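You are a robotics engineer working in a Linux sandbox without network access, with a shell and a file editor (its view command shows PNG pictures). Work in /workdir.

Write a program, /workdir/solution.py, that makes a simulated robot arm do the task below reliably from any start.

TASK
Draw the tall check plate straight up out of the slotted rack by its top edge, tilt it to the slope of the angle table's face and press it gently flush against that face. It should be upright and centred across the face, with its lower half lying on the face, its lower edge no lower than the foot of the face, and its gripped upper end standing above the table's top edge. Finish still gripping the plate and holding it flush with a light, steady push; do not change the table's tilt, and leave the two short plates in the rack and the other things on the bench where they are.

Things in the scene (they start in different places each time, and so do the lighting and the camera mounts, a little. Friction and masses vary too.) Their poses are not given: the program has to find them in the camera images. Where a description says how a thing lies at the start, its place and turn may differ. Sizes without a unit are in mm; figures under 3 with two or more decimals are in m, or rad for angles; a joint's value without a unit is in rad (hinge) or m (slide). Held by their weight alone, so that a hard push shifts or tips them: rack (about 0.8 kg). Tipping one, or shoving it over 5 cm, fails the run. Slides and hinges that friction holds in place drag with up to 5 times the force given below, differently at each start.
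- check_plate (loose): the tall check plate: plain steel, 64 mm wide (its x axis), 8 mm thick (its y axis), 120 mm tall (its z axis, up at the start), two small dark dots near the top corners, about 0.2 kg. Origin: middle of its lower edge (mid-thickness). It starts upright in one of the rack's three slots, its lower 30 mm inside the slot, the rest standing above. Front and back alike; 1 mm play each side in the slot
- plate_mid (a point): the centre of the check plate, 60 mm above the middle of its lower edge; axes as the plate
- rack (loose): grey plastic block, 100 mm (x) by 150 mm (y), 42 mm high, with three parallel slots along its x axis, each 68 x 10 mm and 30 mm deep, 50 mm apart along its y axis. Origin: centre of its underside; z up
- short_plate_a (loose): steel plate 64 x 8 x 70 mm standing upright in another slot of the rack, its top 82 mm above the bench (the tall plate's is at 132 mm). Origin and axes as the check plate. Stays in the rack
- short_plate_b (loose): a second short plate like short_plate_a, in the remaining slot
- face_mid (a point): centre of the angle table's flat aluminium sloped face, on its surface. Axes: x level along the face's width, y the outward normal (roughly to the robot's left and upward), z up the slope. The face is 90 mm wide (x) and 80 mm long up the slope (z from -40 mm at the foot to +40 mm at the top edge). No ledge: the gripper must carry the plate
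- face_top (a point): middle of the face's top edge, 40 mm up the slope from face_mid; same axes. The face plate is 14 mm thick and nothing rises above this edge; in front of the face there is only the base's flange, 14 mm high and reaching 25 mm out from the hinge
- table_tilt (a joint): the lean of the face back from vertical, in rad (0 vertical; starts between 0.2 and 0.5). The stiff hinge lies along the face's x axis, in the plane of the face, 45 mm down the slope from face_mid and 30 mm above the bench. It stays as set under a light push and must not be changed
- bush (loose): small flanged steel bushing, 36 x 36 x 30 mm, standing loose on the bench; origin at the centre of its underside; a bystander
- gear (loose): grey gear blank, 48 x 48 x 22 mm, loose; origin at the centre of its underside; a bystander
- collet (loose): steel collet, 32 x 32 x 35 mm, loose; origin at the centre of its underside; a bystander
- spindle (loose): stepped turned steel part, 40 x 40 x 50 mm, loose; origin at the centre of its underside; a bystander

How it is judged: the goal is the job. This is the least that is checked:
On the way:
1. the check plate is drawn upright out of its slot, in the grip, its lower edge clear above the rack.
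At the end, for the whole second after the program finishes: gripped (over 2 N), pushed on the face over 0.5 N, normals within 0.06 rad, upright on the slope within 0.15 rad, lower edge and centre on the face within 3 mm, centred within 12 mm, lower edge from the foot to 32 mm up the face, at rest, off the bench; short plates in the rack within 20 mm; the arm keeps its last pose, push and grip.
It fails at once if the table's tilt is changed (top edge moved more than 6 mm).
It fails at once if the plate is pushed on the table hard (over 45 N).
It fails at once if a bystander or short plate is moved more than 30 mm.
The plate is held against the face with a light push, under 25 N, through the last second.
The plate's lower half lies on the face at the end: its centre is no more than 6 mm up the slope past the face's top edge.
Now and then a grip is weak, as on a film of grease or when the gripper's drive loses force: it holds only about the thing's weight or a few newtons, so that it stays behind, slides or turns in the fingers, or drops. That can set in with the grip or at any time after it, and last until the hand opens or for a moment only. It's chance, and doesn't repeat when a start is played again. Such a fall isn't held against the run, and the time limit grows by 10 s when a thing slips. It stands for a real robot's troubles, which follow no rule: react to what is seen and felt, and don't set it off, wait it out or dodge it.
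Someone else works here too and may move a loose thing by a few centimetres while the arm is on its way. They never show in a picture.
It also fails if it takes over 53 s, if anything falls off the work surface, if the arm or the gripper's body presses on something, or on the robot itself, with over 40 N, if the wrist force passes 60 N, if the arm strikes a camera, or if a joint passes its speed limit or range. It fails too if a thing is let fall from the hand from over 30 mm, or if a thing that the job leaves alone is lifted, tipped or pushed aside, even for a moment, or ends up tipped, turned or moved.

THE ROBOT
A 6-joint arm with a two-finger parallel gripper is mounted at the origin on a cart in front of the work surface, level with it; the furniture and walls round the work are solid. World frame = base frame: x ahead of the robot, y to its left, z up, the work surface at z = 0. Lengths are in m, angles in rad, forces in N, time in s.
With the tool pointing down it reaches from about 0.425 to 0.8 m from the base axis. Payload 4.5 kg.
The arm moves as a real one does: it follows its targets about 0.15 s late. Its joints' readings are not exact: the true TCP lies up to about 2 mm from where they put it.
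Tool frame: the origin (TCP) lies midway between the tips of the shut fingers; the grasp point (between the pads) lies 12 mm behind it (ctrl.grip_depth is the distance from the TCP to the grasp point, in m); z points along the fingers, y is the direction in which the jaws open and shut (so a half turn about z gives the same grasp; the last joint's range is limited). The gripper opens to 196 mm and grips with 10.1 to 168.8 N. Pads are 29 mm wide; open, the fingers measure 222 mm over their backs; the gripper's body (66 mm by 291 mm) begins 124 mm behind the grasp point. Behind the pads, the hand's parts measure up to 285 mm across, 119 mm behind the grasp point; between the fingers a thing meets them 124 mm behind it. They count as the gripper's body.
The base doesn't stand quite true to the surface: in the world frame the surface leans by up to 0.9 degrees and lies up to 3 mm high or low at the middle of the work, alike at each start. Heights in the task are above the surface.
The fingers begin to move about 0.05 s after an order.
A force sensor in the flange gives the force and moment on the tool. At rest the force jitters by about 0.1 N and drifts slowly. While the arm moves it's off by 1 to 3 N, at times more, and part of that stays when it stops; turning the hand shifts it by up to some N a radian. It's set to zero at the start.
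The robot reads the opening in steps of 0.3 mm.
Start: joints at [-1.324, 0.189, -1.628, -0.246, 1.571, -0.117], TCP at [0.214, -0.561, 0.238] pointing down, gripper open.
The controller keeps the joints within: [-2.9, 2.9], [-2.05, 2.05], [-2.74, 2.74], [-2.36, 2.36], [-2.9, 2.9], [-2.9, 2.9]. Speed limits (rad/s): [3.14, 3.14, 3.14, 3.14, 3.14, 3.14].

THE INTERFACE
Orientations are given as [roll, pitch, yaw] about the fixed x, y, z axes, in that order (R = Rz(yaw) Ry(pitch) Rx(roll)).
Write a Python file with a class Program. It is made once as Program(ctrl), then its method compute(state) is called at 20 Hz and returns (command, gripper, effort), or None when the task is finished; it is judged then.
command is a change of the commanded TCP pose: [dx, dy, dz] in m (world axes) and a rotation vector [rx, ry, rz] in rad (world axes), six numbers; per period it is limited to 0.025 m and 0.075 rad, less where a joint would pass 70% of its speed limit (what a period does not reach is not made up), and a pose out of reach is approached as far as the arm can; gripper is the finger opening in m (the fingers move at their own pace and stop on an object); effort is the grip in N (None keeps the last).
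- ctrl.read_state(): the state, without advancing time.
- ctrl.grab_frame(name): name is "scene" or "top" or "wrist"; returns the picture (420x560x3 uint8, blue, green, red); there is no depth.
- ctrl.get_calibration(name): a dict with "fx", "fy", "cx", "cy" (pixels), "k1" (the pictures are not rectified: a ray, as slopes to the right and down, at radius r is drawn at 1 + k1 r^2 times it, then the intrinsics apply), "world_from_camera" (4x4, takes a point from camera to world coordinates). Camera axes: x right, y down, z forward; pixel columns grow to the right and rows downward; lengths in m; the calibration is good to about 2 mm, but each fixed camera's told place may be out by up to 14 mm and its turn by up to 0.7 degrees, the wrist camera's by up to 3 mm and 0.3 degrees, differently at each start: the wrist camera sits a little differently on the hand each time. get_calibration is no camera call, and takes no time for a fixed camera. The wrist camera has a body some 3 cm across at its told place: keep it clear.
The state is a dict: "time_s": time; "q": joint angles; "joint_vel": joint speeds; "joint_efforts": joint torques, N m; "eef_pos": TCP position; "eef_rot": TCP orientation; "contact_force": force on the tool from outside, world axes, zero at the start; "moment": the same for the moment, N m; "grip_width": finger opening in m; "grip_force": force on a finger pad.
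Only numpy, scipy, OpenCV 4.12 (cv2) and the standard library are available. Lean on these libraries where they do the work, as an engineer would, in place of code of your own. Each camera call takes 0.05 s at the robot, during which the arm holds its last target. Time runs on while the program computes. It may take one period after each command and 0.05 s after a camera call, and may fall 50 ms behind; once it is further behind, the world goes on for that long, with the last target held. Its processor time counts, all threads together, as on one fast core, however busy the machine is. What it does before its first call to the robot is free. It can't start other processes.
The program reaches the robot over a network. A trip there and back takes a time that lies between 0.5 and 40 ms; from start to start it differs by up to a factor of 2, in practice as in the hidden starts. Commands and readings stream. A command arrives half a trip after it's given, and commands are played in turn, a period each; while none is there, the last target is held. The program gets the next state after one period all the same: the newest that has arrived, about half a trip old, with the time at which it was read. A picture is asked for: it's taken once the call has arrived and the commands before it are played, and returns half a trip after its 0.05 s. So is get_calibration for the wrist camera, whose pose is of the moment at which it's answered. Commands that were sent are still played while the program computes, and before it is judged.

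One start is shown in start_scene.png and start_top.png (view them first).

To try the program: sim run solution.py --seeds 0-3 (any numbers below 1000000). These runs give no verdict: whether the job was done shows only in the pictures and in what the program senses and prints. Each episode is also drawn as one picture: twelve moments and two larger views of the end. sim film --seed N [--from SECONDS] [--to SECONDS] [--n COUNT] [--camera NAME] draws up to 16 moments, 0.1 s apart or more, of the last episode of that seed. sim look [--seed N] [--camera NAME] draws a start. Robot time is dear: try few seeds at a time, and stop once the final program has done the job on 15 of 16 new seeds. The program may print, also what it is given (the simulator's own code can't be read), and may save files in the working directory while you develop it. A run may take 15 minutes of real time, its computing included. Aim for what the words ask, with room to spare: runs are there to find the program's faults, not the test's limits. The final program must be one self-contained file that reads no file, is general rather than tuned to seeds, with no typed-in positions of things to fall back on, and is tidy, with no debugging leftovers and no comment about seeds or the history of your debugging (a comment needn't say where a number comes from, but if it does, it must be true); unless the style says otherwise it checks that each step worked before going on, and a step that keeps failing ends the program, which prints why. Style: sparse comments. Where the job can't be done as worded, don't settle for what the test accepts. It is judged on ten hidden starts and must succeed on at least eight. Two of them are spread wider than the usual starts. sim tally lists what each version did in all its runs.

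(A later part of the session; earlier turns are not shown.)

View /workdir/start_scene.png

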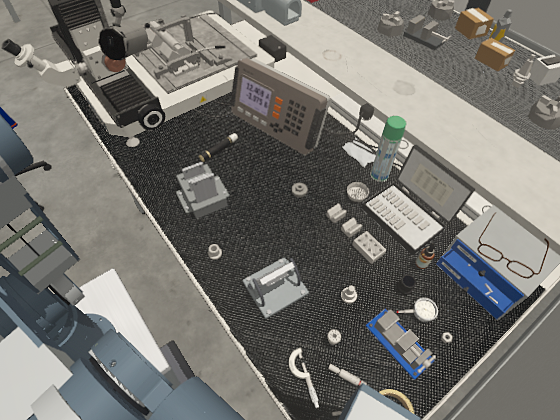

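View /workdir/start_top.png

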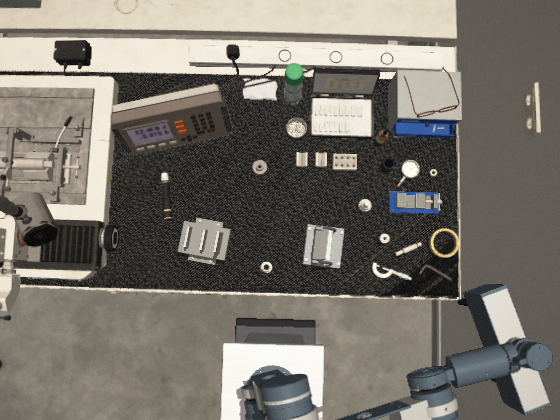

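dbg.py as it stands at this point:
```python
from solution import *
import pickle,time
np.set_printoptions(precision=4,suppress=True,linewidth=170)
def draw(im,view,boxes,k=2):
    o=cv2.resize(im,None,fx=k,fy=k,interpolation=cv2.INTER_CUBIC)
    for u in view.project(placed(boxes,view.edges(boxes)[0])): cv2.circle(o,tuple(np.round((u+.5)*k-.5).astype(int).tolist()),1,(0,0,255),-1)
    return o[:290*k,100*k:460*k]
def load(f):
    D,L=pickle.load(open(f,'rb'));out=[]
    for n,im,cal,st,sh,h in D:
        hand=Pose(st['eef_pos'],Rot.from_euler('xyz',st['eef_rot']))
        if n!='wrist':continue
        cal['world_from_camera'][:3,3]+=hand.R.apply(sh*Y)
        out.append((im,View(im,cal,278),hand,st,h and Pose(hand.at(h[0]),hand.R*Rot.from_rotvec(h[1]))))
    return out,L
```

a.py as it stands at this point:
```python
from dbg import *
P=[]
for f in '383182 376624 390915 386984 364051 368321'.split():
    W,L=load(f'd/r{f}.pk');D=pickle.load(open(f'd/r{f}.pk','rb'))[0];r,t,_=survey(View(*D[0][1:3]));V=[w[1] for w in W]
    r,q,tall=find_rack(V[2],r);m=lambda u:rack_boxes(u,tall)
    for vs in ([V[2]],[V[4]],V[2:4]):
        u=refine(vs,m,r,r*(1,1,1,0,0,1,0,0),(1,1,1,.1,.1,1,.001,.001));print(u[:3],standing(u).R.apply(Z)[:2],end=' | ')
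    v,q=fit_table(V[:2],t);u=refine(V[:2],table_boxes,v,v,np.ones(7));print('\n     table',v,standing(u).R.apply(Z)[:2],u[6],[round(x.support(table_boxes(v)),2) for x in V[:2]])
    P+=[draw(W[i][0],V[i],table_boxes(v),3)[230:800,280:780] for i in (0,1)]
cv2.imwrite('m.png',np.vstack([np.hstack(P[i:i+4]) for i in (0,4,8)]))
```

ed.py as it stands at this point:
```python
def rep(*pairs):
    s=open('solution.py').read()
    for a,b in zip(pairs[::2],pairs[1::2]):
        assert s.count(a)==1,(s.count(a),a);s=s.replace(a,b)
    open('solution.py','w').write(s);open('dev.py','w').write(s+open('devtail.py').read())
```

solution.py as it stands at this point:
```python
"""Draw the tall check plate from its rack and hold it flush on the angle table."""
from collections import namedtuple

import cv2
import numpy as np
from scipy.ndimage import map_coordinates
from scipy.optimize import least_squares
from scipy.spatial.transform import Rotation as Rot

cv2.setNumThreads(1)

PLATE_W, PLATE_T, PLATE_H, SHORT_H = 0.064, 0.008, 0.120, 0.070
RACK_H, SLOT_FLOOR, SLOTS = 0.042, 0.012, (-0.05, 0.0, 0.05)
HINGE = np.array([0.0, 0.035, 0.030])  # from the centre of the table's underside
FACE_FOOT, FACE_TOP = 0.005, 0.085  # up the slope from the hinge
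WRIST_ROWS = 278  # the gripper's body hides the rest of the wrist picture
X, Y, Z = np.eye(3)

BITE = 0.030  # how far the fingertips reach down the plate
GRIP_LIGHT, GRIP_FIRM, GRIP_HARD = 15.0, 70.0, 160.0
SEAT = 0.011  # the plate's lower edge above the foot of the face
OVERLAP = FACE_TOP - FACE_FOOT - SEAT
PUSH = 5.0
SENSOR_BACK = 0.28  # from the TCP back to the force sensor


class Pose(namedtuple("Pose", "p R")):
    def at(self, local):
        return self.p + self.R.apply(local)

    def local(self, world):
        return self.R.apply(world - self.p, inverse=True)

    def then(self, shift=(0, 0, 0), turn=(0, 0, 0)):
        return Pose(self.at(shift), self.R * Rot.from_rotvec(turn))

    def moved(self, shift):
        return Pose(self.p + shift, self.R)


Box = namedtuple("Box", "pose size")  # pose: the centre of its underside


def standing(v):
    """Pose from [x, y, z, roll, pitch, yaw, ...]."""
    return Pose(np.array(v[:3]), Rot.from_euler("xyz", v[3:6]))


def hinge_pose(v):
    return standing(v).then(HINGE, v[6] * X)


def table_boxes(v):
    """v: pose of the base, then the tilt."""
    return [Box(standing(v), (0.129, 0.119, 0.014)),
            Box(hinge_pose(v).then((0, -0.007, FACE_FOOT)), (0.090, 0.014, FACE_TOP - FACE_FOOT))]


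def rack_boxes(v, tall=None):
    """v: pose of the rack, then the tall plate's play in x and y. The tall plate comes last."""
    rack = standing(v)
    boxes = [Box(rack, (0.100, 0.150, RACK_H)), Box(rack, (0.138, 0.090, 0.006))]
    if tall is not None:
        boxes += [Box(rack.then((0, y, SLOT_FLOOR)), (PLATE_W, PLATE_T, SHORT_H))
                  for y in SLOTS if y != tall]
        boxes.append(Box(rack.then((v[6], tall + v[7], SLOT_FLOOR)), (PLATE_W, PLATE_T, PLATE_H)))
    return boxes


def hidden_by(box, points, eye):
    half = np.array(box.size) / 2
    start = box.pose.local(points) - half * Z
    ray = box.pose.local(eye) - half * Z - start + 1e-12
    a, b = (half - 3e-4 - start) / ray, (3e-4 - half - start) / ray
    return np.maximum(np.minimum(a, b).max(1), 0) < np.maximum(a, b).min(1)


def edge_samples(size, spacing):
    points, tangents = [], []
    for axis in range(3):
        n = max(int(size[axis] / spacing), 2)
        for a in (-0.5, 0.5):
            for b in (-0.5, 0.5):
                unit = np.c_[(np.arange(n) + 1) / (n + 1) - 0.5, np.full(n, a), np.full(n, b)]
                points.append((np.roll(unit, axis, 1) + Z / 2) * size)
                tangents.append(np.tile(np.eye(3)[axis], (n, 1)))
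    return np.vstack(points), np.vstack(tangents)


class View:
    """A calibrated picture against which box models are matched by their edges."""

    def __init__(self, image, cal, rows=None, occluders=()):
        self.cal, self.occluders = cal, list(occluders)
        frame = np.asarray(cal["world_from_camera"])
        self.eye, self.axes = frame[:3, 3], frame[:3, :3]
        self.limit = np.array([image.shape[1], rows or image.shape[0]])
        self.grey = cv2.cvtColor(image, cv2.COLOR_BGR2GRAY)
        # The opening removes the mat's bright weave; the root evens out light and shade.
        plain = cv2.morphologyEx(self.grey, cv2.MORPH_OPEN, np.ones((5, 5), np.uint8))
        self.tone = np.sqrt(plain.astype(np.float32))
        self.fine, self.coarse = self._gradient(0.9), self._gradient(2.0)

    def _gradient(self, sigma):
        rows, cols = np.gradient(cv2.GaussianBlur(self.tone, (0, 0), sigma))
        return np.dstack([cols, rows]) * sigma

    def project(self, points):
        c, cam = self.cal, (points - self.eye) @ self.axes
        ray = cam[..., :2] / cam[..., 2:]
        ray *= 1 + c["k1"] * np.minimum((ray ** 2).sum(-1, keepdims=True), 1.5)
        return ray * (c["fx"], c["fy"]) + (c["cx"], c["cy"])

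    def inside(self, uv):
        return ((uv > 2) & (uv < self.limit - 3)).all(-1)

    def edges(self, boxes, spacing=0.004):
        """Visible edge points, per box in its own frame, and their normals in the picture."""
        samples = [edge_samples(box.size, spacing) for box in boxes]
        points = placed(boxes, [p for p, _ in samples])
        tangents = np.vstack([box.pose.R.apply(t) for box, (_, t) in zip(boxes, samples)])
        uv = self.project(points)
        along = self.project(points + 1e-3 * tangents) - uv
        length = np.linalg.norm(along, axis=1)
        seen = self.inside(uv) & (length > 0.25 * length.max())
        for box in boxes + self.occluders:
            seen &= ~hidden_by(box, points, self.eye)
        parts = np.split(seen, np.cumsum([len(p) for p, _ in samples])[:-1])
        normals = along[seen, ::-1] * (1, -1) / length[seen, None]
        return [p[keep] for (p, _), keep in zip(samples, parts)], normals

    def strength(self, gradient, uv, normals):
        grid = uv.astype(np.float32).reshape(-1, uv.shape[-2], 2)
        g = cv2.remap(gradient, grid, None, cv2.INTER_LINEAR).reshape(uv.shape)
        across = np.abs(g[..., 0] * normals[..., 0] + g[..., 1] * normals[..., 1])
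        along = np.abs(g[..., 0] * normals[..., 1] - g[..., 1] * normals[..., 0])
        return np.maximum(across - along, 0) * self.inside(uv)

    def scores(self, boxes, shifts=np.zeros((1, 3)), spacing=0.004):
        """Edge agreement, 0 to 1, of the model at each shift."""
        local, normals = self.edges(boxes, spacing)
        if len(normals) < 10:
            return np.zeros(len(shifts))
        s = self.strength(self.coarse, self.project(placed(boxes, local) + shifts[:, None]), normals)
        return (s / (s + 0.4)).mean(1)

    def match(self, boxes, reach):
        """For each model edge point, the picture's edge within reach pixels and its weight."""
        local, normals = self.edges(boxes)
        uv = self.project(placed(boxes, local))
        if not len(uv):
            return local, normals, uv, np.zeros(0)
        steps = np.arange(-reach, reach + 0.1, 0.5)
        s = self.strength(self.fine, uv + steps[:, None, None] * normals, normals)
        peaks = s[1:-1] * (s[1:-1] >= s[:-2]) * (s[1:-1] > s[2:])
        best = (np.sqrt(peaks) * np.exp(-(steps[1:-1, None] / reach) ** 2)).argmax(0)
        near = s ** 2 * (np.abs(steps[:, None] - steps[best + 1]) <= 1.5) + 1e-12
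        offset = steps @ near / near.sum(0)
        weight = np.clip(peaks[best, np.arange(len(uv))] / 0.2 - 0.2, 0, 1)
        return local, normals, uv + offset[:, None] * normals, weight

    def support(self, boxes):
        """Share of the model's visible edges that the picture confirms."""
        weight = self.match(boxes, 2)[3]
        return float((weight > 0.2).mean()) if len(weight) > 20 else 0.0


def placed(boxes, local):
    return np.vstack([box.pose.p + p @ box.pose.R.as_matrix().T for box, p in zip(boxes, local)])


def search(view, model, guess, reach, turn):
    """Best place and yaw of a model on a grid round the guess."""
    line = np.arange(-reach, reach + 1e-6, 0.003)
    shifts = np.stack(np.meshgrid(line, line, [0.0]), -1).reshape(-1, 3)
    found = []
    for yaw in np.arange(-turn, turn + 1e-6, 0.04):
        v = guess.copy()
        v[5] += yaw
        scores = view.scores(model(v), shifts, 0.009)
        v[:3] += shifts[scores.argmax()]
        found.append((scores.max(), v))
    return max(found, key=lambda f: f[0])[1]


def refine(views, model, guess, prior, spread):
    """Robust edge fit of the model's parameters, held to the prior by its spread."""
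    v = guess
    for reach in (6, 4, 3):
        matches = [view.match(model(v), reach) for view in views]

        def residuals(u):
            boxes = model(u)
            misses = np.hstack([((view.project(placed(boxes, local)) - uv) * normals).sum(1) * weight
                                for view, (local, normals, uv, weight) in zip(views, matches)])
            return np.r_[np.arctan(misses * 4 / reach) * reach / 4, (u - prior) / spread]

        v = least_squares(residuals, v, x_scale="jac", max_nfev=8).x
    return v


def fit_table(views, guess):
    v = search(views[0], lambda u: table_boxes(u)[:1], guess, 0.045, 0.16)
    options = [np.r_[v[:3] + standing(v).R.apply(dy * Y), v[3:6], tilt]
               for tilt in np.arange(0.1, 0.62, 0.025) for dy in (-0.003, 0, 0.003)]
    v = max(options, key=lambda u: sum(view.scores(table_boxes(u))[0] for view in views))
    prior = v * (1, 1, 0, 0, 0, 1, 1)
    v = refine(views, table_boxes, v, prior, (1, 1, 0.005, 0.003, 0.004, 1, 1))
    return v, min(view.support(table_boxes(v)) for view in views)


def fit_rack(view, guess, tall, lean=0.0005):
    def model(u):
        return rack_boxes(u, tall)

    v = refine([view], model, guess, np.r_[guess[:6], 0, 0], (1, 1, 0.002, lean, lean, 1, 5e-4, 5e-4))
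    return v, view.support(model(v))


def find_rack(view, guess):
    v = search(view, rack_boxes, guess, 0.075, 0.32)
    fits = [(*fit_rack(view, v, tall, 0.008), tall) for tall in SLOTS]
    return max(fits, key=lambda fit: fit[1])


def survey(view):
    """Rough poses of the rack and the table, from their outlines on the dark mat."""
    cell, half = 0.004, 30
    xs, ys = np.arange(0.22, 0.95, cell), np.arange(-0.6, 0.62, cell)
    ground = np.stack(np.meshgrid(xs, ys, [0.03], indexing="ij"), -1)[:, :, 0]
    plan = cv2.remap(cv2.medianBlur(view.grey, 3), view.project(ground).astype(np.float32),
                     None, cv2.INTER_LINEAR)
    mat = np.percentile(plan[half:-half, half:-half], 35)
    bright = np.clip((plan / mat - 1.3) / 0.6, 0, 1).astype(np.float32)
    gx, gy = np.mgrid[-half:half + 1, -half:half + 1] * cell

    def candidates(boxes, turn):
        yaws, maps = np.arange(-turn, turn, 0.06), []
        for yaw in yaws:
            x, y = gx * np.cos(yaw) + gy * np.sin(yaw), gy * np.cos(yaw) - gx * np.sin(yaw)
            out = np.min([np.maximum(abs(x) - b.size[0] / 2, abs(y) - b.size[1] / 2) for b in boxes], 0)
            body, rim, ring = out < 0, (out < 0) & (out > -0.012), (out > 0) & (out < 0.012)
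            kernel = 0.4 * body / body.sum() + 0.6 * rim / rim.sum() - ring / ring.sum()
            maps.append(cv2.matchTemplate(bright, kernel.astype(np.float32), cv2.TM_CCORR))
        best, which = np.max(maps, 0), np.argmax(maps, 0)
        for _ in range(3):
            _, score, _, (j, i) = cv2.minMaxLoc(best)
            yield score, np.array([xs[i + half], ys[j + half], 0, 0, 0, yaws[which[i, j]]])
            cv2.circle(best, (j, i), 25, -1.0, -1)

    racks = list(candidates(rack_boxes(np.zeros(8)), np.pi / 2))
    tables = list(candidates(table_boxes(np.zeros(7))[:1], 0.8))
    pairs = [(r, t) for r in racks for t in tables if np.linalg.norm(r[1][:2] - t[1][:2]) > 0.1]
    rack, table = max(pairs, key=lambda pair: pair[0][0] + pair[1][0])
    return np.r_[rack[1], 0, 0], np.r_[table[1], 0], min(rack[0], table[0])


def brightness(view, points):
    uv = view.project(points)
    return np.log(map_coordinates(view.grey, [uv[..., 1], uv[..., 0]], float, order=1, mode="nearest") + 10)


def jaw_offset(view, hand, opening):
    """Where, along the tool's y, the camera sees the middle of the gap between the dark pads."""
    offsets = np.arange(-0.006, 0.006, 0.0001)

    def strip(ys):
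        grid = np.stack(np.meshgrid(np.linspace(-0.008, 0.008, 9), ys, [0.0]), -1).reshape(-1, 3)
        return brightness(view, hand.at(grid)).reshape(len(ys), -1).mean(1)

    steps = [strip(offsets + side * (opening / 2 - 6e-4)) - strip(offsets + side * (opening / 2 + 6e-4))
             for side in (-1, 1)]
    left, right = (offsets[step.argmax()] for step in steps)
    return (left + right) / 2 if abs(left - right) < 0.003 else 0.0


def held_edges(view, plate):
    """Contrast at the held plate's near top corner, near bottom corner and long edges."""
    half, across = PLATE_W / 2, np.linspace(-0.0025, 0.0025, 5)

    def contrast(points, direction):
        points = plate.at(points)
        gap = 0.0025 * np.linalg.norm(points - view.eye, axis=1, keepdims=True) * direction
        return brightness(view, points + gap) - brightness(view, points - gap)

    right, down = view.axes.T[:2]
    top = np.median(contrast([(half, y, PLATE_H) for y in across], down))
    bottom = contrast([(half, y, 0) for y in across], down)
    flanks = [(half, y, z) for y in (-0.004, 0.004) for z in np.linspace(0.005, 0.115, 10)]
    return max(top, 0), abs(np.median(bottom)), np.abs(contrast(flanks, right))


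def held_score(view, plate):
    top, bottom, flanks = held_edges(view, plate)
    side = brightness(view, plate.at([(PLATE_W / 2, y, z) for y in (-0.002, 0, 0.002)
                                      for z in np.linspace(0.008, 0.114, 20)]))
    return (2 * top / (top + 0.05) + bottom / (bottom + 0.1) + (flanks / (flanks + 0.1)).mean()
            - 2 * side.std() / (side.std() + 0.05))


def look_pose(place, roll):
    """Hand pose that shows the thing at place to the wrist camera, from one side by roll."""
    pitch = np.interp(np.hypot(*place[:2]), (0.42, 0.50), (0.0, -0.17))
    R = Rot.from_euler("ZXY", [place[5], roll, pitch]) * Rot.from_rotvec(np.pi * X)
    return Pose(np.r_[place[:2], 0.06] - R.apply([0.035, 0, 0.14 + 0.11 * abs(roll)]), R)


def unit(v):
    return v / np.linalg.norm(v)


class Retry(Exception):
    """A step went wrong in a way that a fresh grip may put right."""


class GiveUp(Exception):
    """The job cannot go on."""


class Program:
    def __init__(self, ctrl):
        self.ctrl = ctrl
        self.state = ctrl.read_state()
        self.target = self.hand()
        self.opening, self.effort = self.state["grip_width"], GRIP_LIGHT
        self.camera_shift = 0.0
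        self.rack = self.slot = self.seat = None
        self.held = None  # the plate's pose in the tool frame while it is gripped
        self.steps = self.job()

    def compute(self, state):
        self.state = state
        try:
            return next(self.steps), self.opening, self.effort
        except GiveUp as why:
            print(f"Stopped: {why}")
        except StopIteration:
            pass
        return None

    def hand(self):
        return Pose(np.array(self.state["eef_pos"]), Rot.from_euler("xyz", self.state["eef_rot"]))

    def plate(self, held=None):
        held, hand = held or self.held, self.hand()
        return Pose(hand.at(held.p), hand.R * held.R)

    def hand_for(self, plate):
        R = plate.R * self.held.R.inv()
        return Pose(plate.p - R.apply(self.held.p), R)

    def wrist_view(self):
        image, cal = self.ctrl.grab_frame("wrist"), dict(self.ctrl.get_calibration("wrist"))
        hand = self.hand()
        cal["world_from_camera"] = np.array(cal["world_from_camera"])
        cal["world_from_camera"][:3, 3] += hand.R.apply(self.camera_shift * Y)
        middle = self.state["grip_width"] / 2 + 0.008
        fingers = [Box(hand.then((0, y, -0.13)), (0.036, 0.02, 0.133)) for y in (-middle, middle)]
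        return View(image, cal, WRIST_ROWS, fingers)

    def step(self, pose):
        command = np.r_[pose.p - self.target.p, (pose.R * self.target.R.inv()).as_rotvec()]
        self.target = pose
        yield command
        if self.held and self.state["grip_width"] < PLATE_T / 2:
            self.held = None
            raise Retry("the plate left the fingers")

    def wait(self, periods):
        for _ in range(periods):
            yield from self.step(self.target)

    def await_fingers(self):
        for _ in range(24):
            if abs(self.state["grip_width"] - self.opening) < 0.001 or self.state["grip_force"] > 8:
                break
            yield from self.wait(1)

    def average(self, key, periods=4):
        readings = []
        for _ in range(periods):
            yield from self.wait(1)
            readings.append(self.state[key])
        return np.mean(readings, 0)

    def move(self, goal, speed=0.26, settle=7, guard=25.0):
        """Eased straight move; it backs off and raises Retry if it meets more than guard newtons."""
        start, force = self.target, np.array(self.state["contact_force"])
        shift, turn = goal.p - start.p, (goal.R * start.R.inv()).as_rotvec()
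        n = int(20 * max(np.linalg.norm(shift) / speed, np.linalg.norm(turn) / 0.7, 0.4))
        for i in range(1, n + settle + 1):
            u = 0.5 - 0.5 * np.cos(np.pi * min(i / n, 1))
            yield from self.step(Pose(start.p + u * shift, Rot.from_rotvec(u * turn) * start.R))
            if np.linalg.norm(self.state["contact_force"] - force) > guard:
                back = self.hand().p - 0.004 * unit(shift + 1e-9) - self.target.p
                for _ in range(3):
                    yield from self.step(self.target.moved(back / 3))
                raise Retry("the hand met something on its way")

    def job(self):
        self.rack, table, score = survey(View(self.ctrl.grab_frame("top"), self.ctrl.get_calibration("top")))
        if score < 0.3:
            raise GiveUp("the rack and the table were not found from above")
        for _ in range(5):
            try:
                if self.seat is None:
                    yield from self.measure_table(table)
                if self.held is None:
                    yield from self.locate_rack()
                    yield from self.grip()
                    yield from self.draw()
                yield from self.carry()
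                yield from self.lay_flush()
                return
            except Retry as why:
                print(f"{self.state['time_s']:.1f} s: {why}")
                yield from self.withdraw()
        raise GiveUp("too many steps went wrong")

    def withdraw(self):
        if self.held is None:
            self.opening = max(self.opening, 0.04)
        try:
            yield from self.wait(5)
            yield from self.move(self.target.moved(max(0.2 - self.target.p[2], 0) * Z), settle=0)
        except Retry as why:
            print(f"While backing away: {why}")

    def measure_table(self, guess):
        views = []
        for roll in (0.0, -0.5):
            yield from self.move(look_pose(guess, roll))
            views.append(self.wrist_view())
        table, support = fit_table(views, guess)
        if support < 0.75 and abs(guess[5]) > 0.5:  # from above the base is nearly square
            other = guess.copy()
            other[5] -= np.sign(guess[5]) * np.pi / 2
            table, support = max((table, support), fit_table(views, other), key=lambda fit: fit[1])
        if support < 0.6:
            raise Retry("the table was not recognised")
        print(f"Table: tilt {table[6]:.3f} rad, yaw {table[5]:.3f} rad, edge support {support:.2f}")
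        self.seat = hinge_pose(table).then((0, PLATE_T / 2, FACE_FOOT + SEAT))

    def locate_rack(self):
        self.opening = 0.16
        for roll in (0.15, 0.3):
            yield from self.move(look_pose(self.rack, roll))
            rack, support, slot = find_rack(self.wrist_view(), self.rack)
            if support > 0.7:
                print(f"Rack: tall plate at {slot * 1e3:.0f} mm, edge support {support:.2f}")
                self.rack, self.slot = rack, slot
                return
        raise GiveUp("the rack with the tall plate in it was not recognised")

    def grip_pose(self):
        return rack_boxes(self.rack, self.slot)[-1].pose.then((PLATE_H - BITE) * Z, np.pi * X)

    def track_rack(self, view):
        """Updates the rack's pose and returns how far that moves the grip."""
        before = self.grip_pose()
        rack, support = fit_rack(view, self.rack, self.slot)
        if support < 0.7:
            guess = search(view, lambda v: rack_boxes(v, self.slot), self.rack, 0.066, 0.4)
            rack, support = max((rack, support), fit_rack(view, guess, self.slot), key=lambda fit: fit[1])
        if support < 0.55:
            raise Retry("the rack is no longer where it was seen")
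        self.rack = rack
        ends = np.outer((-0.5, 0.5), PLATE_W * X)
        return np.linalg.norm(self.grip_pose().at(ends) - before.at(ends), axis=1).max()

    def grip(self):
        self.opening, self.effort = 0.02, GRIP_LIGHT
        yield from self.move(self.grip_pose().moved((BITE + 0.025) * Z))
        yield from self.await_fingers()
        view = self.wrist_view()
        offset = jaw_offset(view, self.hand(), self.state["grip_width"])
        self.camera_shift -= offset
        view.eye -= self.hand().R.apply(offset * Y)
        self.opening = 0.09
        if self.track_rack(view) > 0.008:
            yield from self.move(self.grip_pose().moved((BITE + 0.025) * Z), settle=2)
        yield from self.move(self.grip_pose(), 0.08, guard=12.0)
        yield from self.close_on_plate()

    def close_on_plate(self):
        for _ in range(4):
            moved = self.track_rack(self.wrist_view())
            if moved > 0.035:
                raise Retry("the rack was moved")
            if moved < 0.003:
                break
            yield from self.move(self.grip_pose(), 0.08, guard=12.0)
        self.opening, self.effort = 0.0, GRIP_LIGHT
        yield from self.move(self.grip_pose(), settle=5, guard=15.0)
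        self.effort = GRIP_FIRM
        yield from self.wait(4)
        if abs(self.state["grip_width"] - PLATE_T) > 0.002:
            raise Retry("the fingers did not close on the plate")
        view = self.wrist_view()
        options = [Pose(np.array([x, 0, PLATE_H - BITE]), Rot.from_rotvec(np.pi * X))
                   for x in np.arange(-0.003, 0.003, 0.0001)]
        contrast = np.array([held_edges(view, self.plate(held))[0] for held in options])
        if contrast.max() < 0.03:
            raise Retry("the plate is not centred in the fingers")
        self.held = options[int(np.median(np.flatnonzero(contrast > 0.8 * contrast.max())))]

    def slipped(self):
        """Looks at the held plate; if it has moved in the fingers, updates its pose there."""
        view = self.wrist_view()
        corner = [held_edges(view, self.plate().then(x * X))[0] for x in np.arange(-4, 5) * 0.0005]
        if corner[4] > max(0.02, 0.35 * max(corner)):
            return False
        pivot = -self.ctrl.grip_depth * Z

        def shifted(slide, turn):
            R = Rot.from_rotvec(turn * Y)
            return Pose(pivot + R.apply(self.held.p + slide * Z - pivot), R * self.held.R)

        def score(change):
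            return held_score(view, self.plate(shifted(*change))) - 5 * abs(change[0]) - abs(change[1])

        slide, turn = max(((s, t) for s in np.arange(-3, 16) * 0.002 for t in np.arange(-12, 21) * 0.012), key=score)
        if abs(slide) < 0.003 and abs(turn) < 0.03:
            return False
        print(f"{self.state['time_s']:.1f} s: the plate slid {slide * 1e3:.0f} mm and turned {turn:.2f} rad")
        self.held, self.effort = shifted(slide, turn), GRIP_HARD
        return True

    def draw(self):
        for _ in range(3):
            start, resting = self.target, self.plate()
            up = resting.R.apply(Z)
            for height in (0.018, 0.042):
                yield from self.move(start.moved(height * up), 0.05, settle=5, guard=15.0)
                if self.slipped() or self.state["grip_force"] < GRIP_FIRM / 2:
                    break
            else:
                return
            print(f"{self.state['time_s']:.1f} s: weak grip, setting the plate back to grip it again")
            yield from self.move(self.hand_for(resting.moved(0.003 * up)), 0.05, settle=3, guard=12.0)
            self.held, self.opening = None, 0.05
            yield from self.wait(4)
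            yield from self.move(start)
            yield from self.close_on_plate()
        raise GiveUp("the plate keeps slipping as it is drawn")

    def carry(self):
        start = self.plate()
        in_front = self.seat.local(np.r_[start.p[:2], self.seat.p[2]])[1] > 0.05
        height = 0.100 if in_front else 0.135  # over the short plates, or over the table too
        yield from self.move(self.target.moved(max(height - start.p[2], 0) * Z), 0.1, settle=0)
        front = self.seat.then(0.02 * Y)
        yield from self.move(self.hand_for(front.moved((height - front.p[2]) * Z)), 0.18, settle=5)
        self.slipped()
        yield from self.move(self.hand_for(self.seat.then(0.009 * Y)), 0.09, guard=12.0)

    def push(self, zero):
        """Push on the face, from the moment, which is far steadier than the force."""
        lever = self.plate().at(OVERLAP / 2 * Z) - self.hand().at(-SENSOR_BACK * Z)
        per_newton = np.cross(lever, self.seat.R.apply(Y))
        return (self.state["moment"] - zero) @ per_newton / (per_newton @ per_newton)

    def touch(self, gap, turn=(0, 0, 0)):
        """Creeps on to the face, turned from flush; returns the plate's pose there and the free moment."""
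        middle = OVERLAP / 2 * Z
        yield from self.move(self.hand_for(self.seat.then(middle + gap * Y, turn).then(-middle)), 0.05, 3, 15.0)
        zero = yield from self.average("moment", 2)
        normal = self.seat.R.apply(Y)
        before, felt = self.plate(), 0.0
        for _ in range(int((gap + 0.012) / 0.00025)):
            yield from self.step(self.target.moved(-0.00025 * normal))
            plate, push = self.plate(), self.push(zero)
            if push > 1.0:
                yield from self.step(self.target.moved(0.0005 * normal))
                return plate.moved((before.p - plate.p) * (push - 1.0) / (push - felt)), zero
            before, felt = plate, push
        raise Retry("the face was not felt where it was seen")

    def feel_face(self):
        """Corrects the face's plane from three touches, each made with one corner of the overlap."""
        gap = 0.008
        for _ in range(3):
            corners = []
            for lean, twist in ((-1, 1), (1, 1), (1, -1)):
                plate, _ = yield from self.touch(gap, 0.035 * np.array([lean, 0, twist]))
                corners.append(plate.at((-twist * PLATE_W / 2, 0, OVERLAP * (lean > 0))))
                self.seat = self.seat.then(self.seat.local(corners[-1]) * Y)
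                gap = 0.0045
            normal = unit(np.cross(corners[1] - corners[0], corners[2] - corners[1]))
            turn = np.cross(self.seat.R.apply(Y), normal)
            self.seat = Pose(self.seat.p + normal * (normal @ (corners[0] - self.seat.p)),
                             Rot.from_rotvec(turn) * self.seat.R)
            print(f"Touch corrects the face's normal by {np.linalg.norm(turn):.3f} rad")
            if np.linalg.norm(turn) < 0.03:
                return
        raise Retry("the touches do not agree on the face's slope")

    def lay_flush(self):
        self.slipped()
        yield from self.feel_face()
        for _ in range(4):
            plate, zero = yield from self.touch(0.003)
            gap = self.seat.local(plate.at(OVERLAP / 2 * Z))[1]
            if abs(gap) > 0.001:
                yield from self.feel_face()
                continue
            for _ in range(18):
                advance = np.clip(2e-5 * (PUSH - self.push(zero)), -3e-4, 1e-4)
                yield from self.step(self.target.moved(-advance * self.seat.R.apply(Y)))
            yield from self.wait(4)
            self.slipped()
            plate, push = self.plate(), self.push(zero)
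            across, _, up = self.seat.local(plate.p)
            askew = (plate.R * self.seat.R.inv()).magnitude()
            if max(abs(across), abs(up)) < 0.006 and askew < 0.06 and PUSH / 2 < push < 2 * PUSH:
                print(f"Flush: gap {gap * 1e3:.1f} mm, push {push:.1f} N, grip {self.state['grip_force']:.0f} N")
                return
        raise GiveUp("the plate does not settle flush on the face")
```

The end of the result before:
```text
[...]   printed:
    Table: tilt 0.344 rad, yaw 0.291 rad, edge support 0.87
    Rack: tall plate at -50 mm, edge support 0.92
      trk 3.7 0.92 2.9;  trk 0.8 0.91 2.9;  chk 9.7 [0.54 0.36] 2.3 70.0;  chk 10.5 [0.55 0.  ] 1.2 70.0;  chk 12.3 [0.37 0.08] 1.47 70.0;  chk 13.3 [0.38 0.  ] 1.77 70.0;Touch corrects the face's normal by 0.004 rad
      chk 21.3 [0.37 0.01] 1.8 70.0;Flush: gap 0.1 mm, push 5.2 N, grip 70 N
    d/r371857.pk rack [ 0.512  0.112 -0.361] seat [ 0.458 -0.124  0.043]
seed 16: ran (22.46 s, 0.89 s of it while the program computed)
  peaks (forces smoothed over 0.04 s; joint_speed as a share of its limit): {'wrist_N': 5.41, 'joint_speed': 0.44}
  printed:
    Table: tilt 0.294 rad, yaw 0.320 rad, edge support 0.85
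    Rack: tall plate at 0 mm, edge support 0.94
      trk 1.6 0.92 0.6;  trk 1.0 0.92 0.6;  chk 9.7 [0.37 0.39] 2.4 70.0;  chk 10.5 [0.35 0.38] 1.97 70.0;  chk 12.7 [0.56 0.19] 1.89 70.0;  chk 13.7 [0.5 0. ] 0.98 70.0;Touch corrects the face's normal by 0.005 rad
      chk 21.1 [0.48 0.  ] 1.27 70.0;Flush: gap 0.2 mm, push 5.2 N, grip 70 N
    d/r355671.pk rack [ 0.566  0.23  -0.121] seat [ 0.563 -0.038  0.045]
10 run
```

```bash
cd /workdir; cat > a.py <<'E'
from dbg import *
f='360506'
W,L=load(f'd/r{f}.pk');D=pickle.load(open(f'd/r{f}.pk','rb'))[0];r,t,_=survey(View(*D[0][1:3]));V=[w[1] for w in W]
v,q=fit_table(V[:2],t);print(t,v,q,[x.support(table_boxes(v)) for x in V[:2]])
cv2.imwrite('m.png',np.hstack([draw(W[i][0],V[i],table_boxes(v),3)[200:870,250:850] for i in (0,1,8)]))
W,L=load('d/r366727.pk')
print([(round(l[0]['time_s'],2),round(l[0]['grip_force'],1),round(l[0]['grip_width']*1e3)) for l in L if 8.2<l[0]['time_s']<16][::2])
E
python3 a.py
```

View /workdir/m.png

```text
[ 0.416 -0.048  0.     0.     0.    -0.2    0.   ] [ 0.4316 -0.0478  0.0029  0.001   0.0011 -0.2033  0.523 ] 0.726530612244898 [0.782051282051282, 0.726530612244898]
[(8.24, 15.0, 8), (8.34, 15.0, 8), (8.44, 7.0, 8), (8.54, 6.8, 8), (8.72, 6.8, 8), (8.82, 6.8, 8), (8.92, 6.8, 8), (9.02, 6.8, 8), (9.12, 6.8, 8), (9.22, 6.8, 8), (9.57, 6.8, 8), (9.68, 6.8, 8), (9.78, 6.8, 8), (9.88, 6.8, 8), (9.97, 6.8, 8), (10.07, 6.8, 8), (10.18, 0.0, 11), (10.28, 0.0, 30), (10.38, 0.0, 47), (10.47, 0.0, 50), (10.57, 0.0, 50), (10.68, 0.0, 50), (10.78, 0.0, 50), (10.88, 0.0, 50), (10.97, 0.0, 50), (11.15, 0.0, 50), (11.25, 0.0, 38), (11.35, 0.0, 17), (11.45, 15.0, 8), (11.55, 15.0, 8), (11.65, 15.0, 8), (11.75, 15.0, 8), (11.85, 19.9, 8), (11.95, 19.9, 8), (12.12, 19.9, 8), (12.22, 19.9, 8), (12.32, 19.9, 8), (12.42, 19.9, 8), (12.52, 19.9, 8), (12.62, 19.9, 8), (12.79, 19.9, 8), (12.89, 19.9, 8), (12.99, 19.9, 8), (13.09, 19.9, 8), (13.19, 19.9, 8), (13.29, 19.9, 8), (13.39, 0.0, 11), (13.49, 0.0, 30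), (13.59, 0.0, 47), (13.69, 0.0, 50), (13.79, 0.0, 50), (13.89, 0.0, 50), (13.99, 0.0, 50), (14.09, 0.0, 50), (14.19, 0.0, 50), (14.36, 0.0, 50), (14.46, 0.0, 38), (14.56, 0.0, 17), (14.66, 15.0, 8), (14.76, 15.0, 8), (14.86, 15.0, 8), (14.96, 15.0, 8), (15.06, 70.0, 8), (15.16, 70.0, 8), (15.33, 70.0, 8), (15.43, 70.0, 8), (15.53, 70.0, 8), (15.63, 70.0, 8), (15.73, 70.0, 8), (15.83, 70.0, 8)]
```

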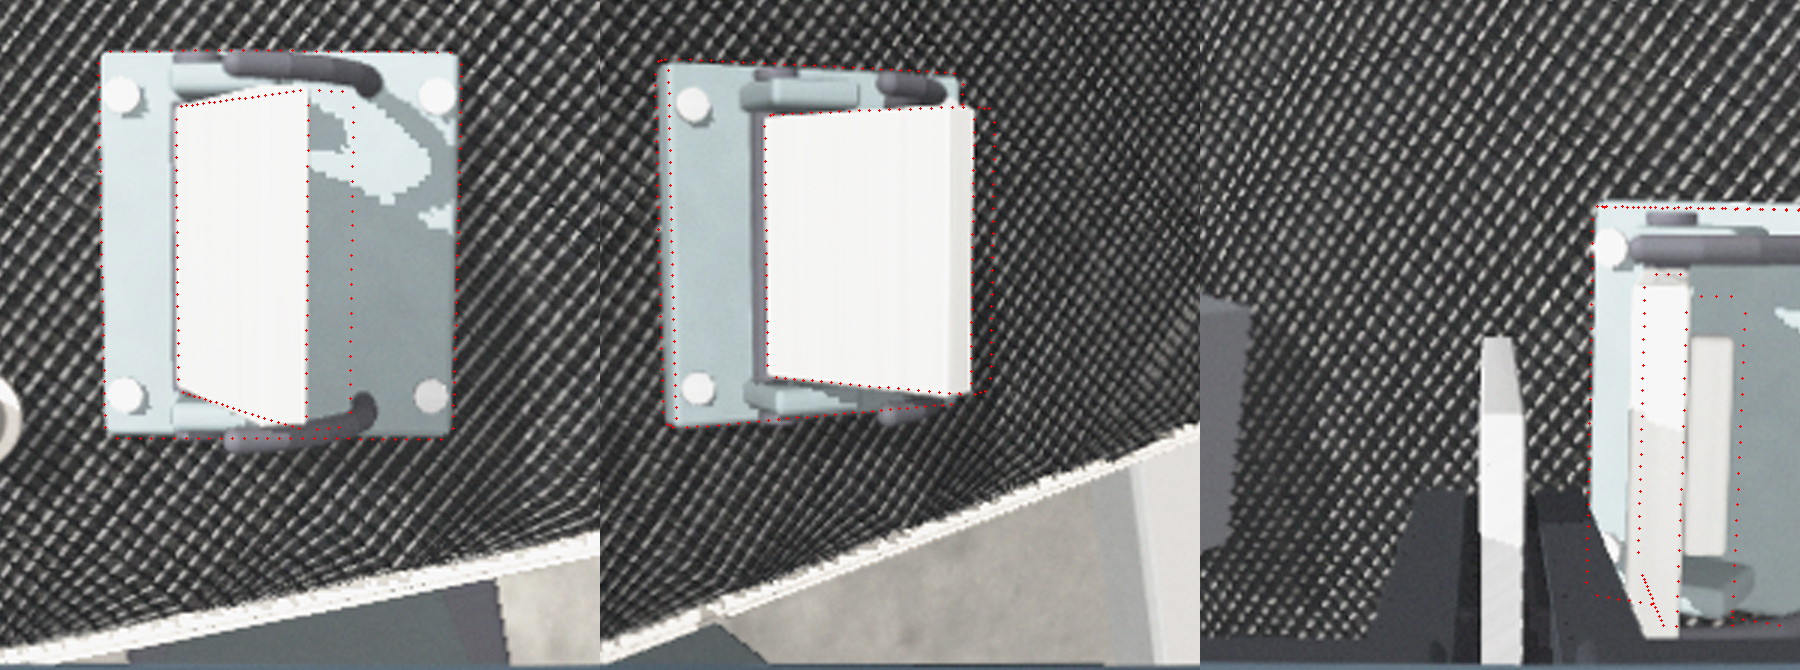

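```bash
cd /workdir; python3 - <<'E'
from ed import rep
rep('''def fit_table(views, guess):
''','''def table_score(view, v):
    """The face's front top edge can vanish in glare; its rear one is always a bright outline."""
    boxes = table_boxes(v)
    face = boxes[1]
    rear = face.pose.at([(x, -face.size[1] / 2, face.size[2]) for x in np.linspace(-0.04, 0.04, 21)])
    inward = 0.002 * unit(np.cross(view.eye - rear[10], face.pose.R.apply(X)))
    outline = np.clip((view.brightness(rear + inward) - view.brightness(rear - inward)) / 0.3, -1, 1)
    return view.scores(boxes)[0] + 0.2 * outline.mean()


def fit_table(views, guess):
''',
'sum(view.scores(table_boxes(u))[0] for view in views)','sum(table_score(view, u) for view in views)',
'''def brightness(view, points):
    uv = view.project(points)
    return np.log(map_coordinates(view.grey, [uv[..., 1], uv[..., 0]], float, order=1, mode="nearest") + 10)


''','',
'''    def inside(self, uv):''','''    def brightness(self, points):
        pixels = self.project(points).T[::-1]
        return np.log(map_coordinates(self.grey, pixels, float, order=1, mode="nearest") + 10)

    def inside(self, uv):''',
'''def unit(v):
    return v / np.linalg.norm(v)


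''','',
'def standing(v):','''def unit(v):
    return v / np.linalg.norm(v)


def standing(v):''')
s=open('solution.py').read().replace('brightness(view, ','view.brightness(');open('solution.py','w').write(s);rep()
E
cat > tb.py <<'E'
from dbg import *
import glob,os
for f in sorted(glob.glob('d/r*.pk'),key=os.path.getmtime):
    W,L=load(f);D=pickle.load(open(f,'rb'))[0];r,t,sc=survey(View(*D[0][1:3]));V=[w[1] for w in W]
    v,q=fit_table(V[:2],t);T=np.arange(.1,.62,.0125);S=np.array([sum(table_score(x,np.r_[v[:6],k]) for x in V[:2]) for k in T])
    g=np.array([(l[0]['time_s'],l[0]['grip_force']) for l in L]);low=g[(g[:,0]>9.6)&(g[:,1]<66)]
    r,q2,tall=find_rack(V[2],r);own=[]
    for k in SLOTS:
        loc,_,_,w=V[2].match(rack_boxes(r,k),2);own.append(round(float((w[-len(loc[-1]):]>.2).mean()),2))
    print(f,round(sc,2),v[6].round(3),round(q,2),'margin',(S.max()-S[abs(T-v[6])>.06].max()).round(2),'low',len(low),tall,own)
E
python3 tb.py
```

```text
d/r383182.pk 0.78 0.344 0.95 margin 0.25 low 0 0.0 [0.17, 1.0, 0.04]
d/r376624.pk 0.78 0.34 0.77 margin 0.33 low 0 -0.05 [0.94, 0.33, 0.19]
d/r390915.pk 0.77 0.487 0.89 margin 0.12 low 0 0.05 [0.36, 0.05, 0.92]
d/r386984.pk 0.82 0.48 0.85 margin 0.15 low 0 0.0 [0.75, 1.0, 0.26]
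d/r364051.pk 0.81 0.286 0.84 margin 0.46 low 0 -0.05 [1.0, 0.37, 0.52]
d/r368321.pk 0.79 0.245 0.93 margin 0.27 low 233 -0.05 [0.97, 0.25, 0.44]
d/r377296.pk 0.81 0.297 0.9 margin 0.38 low 0 -0.05 [1.0, 0.39, 0.19]
d/r362745.pk 0.78 0.25 0.88 margin 0.29 low 0 -0.05 [1.0, 0.28, 0.49]
d/r382486.pk 0.81 0.378 0.88 margin 0.31 low 0 0.05 [0.89, 0.36, 0.99]
d/r366727.pk 0.77 0.432 0.85 margin 0.13 low 102 0.0 [0.81, 1.0, 0.09]
d/r364445.pk 0.81 0.487 0.9 margin 0.11 low 0 0.0 [0.86, 1.0, 0.09]
d/r387642.pk 0.82 0.487 0.85 margin 0.1 low 0 0.0 [0.72, 1.0, 0.04]
d/r360506.pk 0.83 0.345 0.77 margin 0.38 low 0 0.05 [0.39, 0.14, 0.93]
d/r362526.pk 0.81 0.368 0.9 margin 0.28 low 0 -0.05 [1.0, 0.0, 0.08]
d/r371857.pk 0.82 0.344 0.87 margin 0.35 low 0 -0.05 [0.94, 0.34, 0.33]
d/r355671.pk 0.78 0.294 0.85 margin 0.44 low 0 0.0 [0.14, 0.98, 0.26]
```

```bash
cd /workdir; python3 - <<'E'
from ed import rep
rep('''    def support(self, boxes):
        """Share of the model's visible edges that the picture confirms."""
        weight = self.match(boxes, 2)[3]
''','''    def support(self, boxes, first=0):
        """Share of the visible edges of boxes[first:] that the picture confirms."""
        local, _, _, weight = self.match(boxes, 2)
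        weight = weight[sum(map(len, local[:first])):]
''',
'''    fits = [(*fit_rack(view, v, tall, 0.008), tall) for tall in SLOTS]
    return max(fits, key=lambda fit: fit[1])
''','''    fits = []
    for tall in SLOTS:
        rack, support = fit_rack(view, v, tall, 0.008)
        fits.append((rack, min(support, view.support(rack_boxes(rack, tall), -1)), tall))
    return max(fits, key=lambda fit: fit[1])
''',
'''            yield from self.move(look_pose(guess, roll))
''','''            yield from self.move(look_pose(guess, roll).moved(0.06 * Z * bool(self.held)))
''',
'''                yield from self.withdraw()
''','''                yield from self.withdraw()
                if self.held:
                    self.seat = None
''',
'max(0.2 - self.target.p[2], 0)','max(0.25 - self.target.p[2], 0)',
'''        if support < 0.75 and''','''        if support < 0.8 and''',
'''    def draw(self):
        for _ in range(3):
''','''    def draw(self):
        for least_grip in GRIP_FIRM * np.array([0.9, 0.9, 0.9, 0.0, 0.0]):
''',
'''                yield from self.move(start.moved(height * up), 0.05, settle=5, guard=15.0)
                if self.slipped() or self.state["grip_force"] < GRIP_FIRM / 2:
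                    break
''','''                if self.state["grip_force"] >= least_grip:
                    yield from self.move(start.moved(height * up), 0.05, settle=5, guard=15.0)
                if self.slipped() or self.state["grip_force"] < least_grip:
                    break
''',
'resting.moved(0.003 * up)','resting.moved(0.002 * up)')
E
cat > droptail.py <<'E'

_Q=Program
class Program(_Q):
    t0=None
    def carry(s):
        if s.t0 is None: s.t0=s.state['time_s']+DELAY
        yield from super().carry()
    def compute(s,st):
        r=super().compute(st)
        if r and s.t0 and 0<st['time_s']-s.t0<DUR: return r[0],0.0085,r[2]
        return r
E
mk(){ (cat dev.py; echo "DELAY=$1;DUR=$2"; cat droptail.py) > t$3.py; sim run t$3.py --seeds $3; }
sim run dev.py --seeds 11; mk 1.5 0.4 20; mk 5.0 0.4 21; mk 1.2 0.1 22
```

```text
seed 11: ran (22.93 s, 1.14 s of it while the program computed)
  peaks (forces smoothed over 0.04 s; joint_speed as a share of its limit): {'wrist_N': 5.53, 'joint_speed': 0.47}
  printed:
    Table: tilt 0.345 rad, yaw -0.201 rad, edge support 0.78
    Rack: tall plate at 50 mm, edge support 0.89
      trk 2.4 0.91 -1.0;  trk 1.0 0.97 -1.0;  chk 9.8 [0.2  0.15] 1.65 70.0;  chk 10.5 [0.19 0.15] 2.05 70.0;  chk 13.1 [0.14 0.71] 2.3 70.0;  chk 14.0 [0.13 0.04] 1.98 70.0;Touch corrects the face's normal by 0.023 rad
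      chk 21.6 [0.13 0.05] 1.69 70.0;Flush: gap 0.3 mm, push 5.7 N, grip 70 N
    d/r360506.pk rack [ 0.48   0.246 -0.376] seat [ 0.438 -0.015  0.049]
seed 11 drawn, picture: /workdir/pics/film_23_11.png
1 run
seed 20: ran (35.89 s, 3.8 s of it while the program computed)
  peaks (forces smoothed over 0.04 s; joint_speed as a share of its limit): {'wrist_N': 4.5, 'joint_speed': 0.47}
  printed:
    Table: tilt 0.384 rad, yaw -0.019 rad, edge support 0.82
    Rack: tall plate at -50 mm, edge support 0.83
      trk 1.2 0.9 0.1;  trk 0.7 0.89 0.1;  chk 9.5 [0.14 0.33] 2.14 70.0;  chk 10.3 [0.14 0.02] 1.31 70.0;12.4 s: the plate left the fingers
    Rack: tall plate at -50 mm, edge support 0.83
      trk 1.2 0.81 0.0;  trk 0.8 0.83 0.0;18.4 s: the fingers did not close on the plate
    Rack: tall plate at -50 mm, edge support 0.83
      trk 1.0 0.81 0.1;  trk 0.7 0.83 0.1;23.6 s: the fingers did not close on the plate
    Rack: tall plate at -50 mm, edge support 0.83
      trk 1.0 0.82 0.1;  trk 0.8 0.83 0.1;28.7 s: the fingers did not close on the plate
    Rack: tall plate at -50 mm, edge support 0.83
      trk 1.0 0.82 0.1;  trk 0.8 0.83 0.1;33.8 s: the fingers did not close on the plate
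    Stopped: too many steps went wrong
    d/r394317.pk rack [0.413 0.181 0.02 ] seat [ 0.535 -0.212  0.044]
seed 20 drawn, picture: /workdir/pics/film_24_20.png
1 run
seed 21: ran (22.01 s, 2.35 s of it while the program computed)
  peaks (forces smoothed over 0.04 s; joint_speed as a share of its limit): {'wrist_N': 4.86, 'joint_speed': 0.51}
  printed:
    Table: tilt 0.390 rad, yaw -0.038 rad, edge support 0.92
    Rack: tall plate at 50 mm, edge support 0.91
      trk 1.2 0.92 0.0;  trk 0.5 0.9 0.0;  chk 9.6 [0.6  0.39] 2.34 70.0;  chk 10.4 [0.6  0.03] 2.1 70.0;  chk 13.4 [0.7  0.16] 1.83 70.0;  chk 14.4 [0.72 0.32] 2.02 70.0;15.9 s: the plate left the fingers
    Stopped: the rack with the tall plate in it was not recognised
    d/r386466.pk rack [ 0.61   0.226 -0.327] seat [ 0.58  -0.124  0.045]
seed 21 drawn, picture: /workdir/pics/film_25_21.png
1 run
seed 22: ran (19.33 s, 2.09 s of it while the program computed)
  peaks (forces smoothed over 0.04 s; joint_speed as a share of its limit): {'wrist_N': 5.89, 'joint_speed': 0.4}
  printed:
    Table: tilt 0.225 rad, yaw -0.212 rad, edge support 0.80
    Rack: tall plate at -50 mm, edge support 0.94
      trk 0.5 0.9 -0.3;  trk 0.8 0.96 -0.3;  chk 8.6 [0.33 0.08] 1.67 47.0;8.6 s: weak grip, setting the plate back to grip it again
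      trk 0.4 0.95 -0.3;  chk 11.9 [0.36 0.1 ] 2.39 70.0;  chk 12.7 [0.37 0.09] 2.4 70.0;14.2 s: the plate left the fingers
    Stopped: the rack with the tall plate in it was not recognised
    d/r384727.pk rack [0.632 0.204 0.128] seat [ 0.451 -0.021  0.047]
seed 22 drawn, picture: /workdir/pics/film_26_22.png
1 run
```

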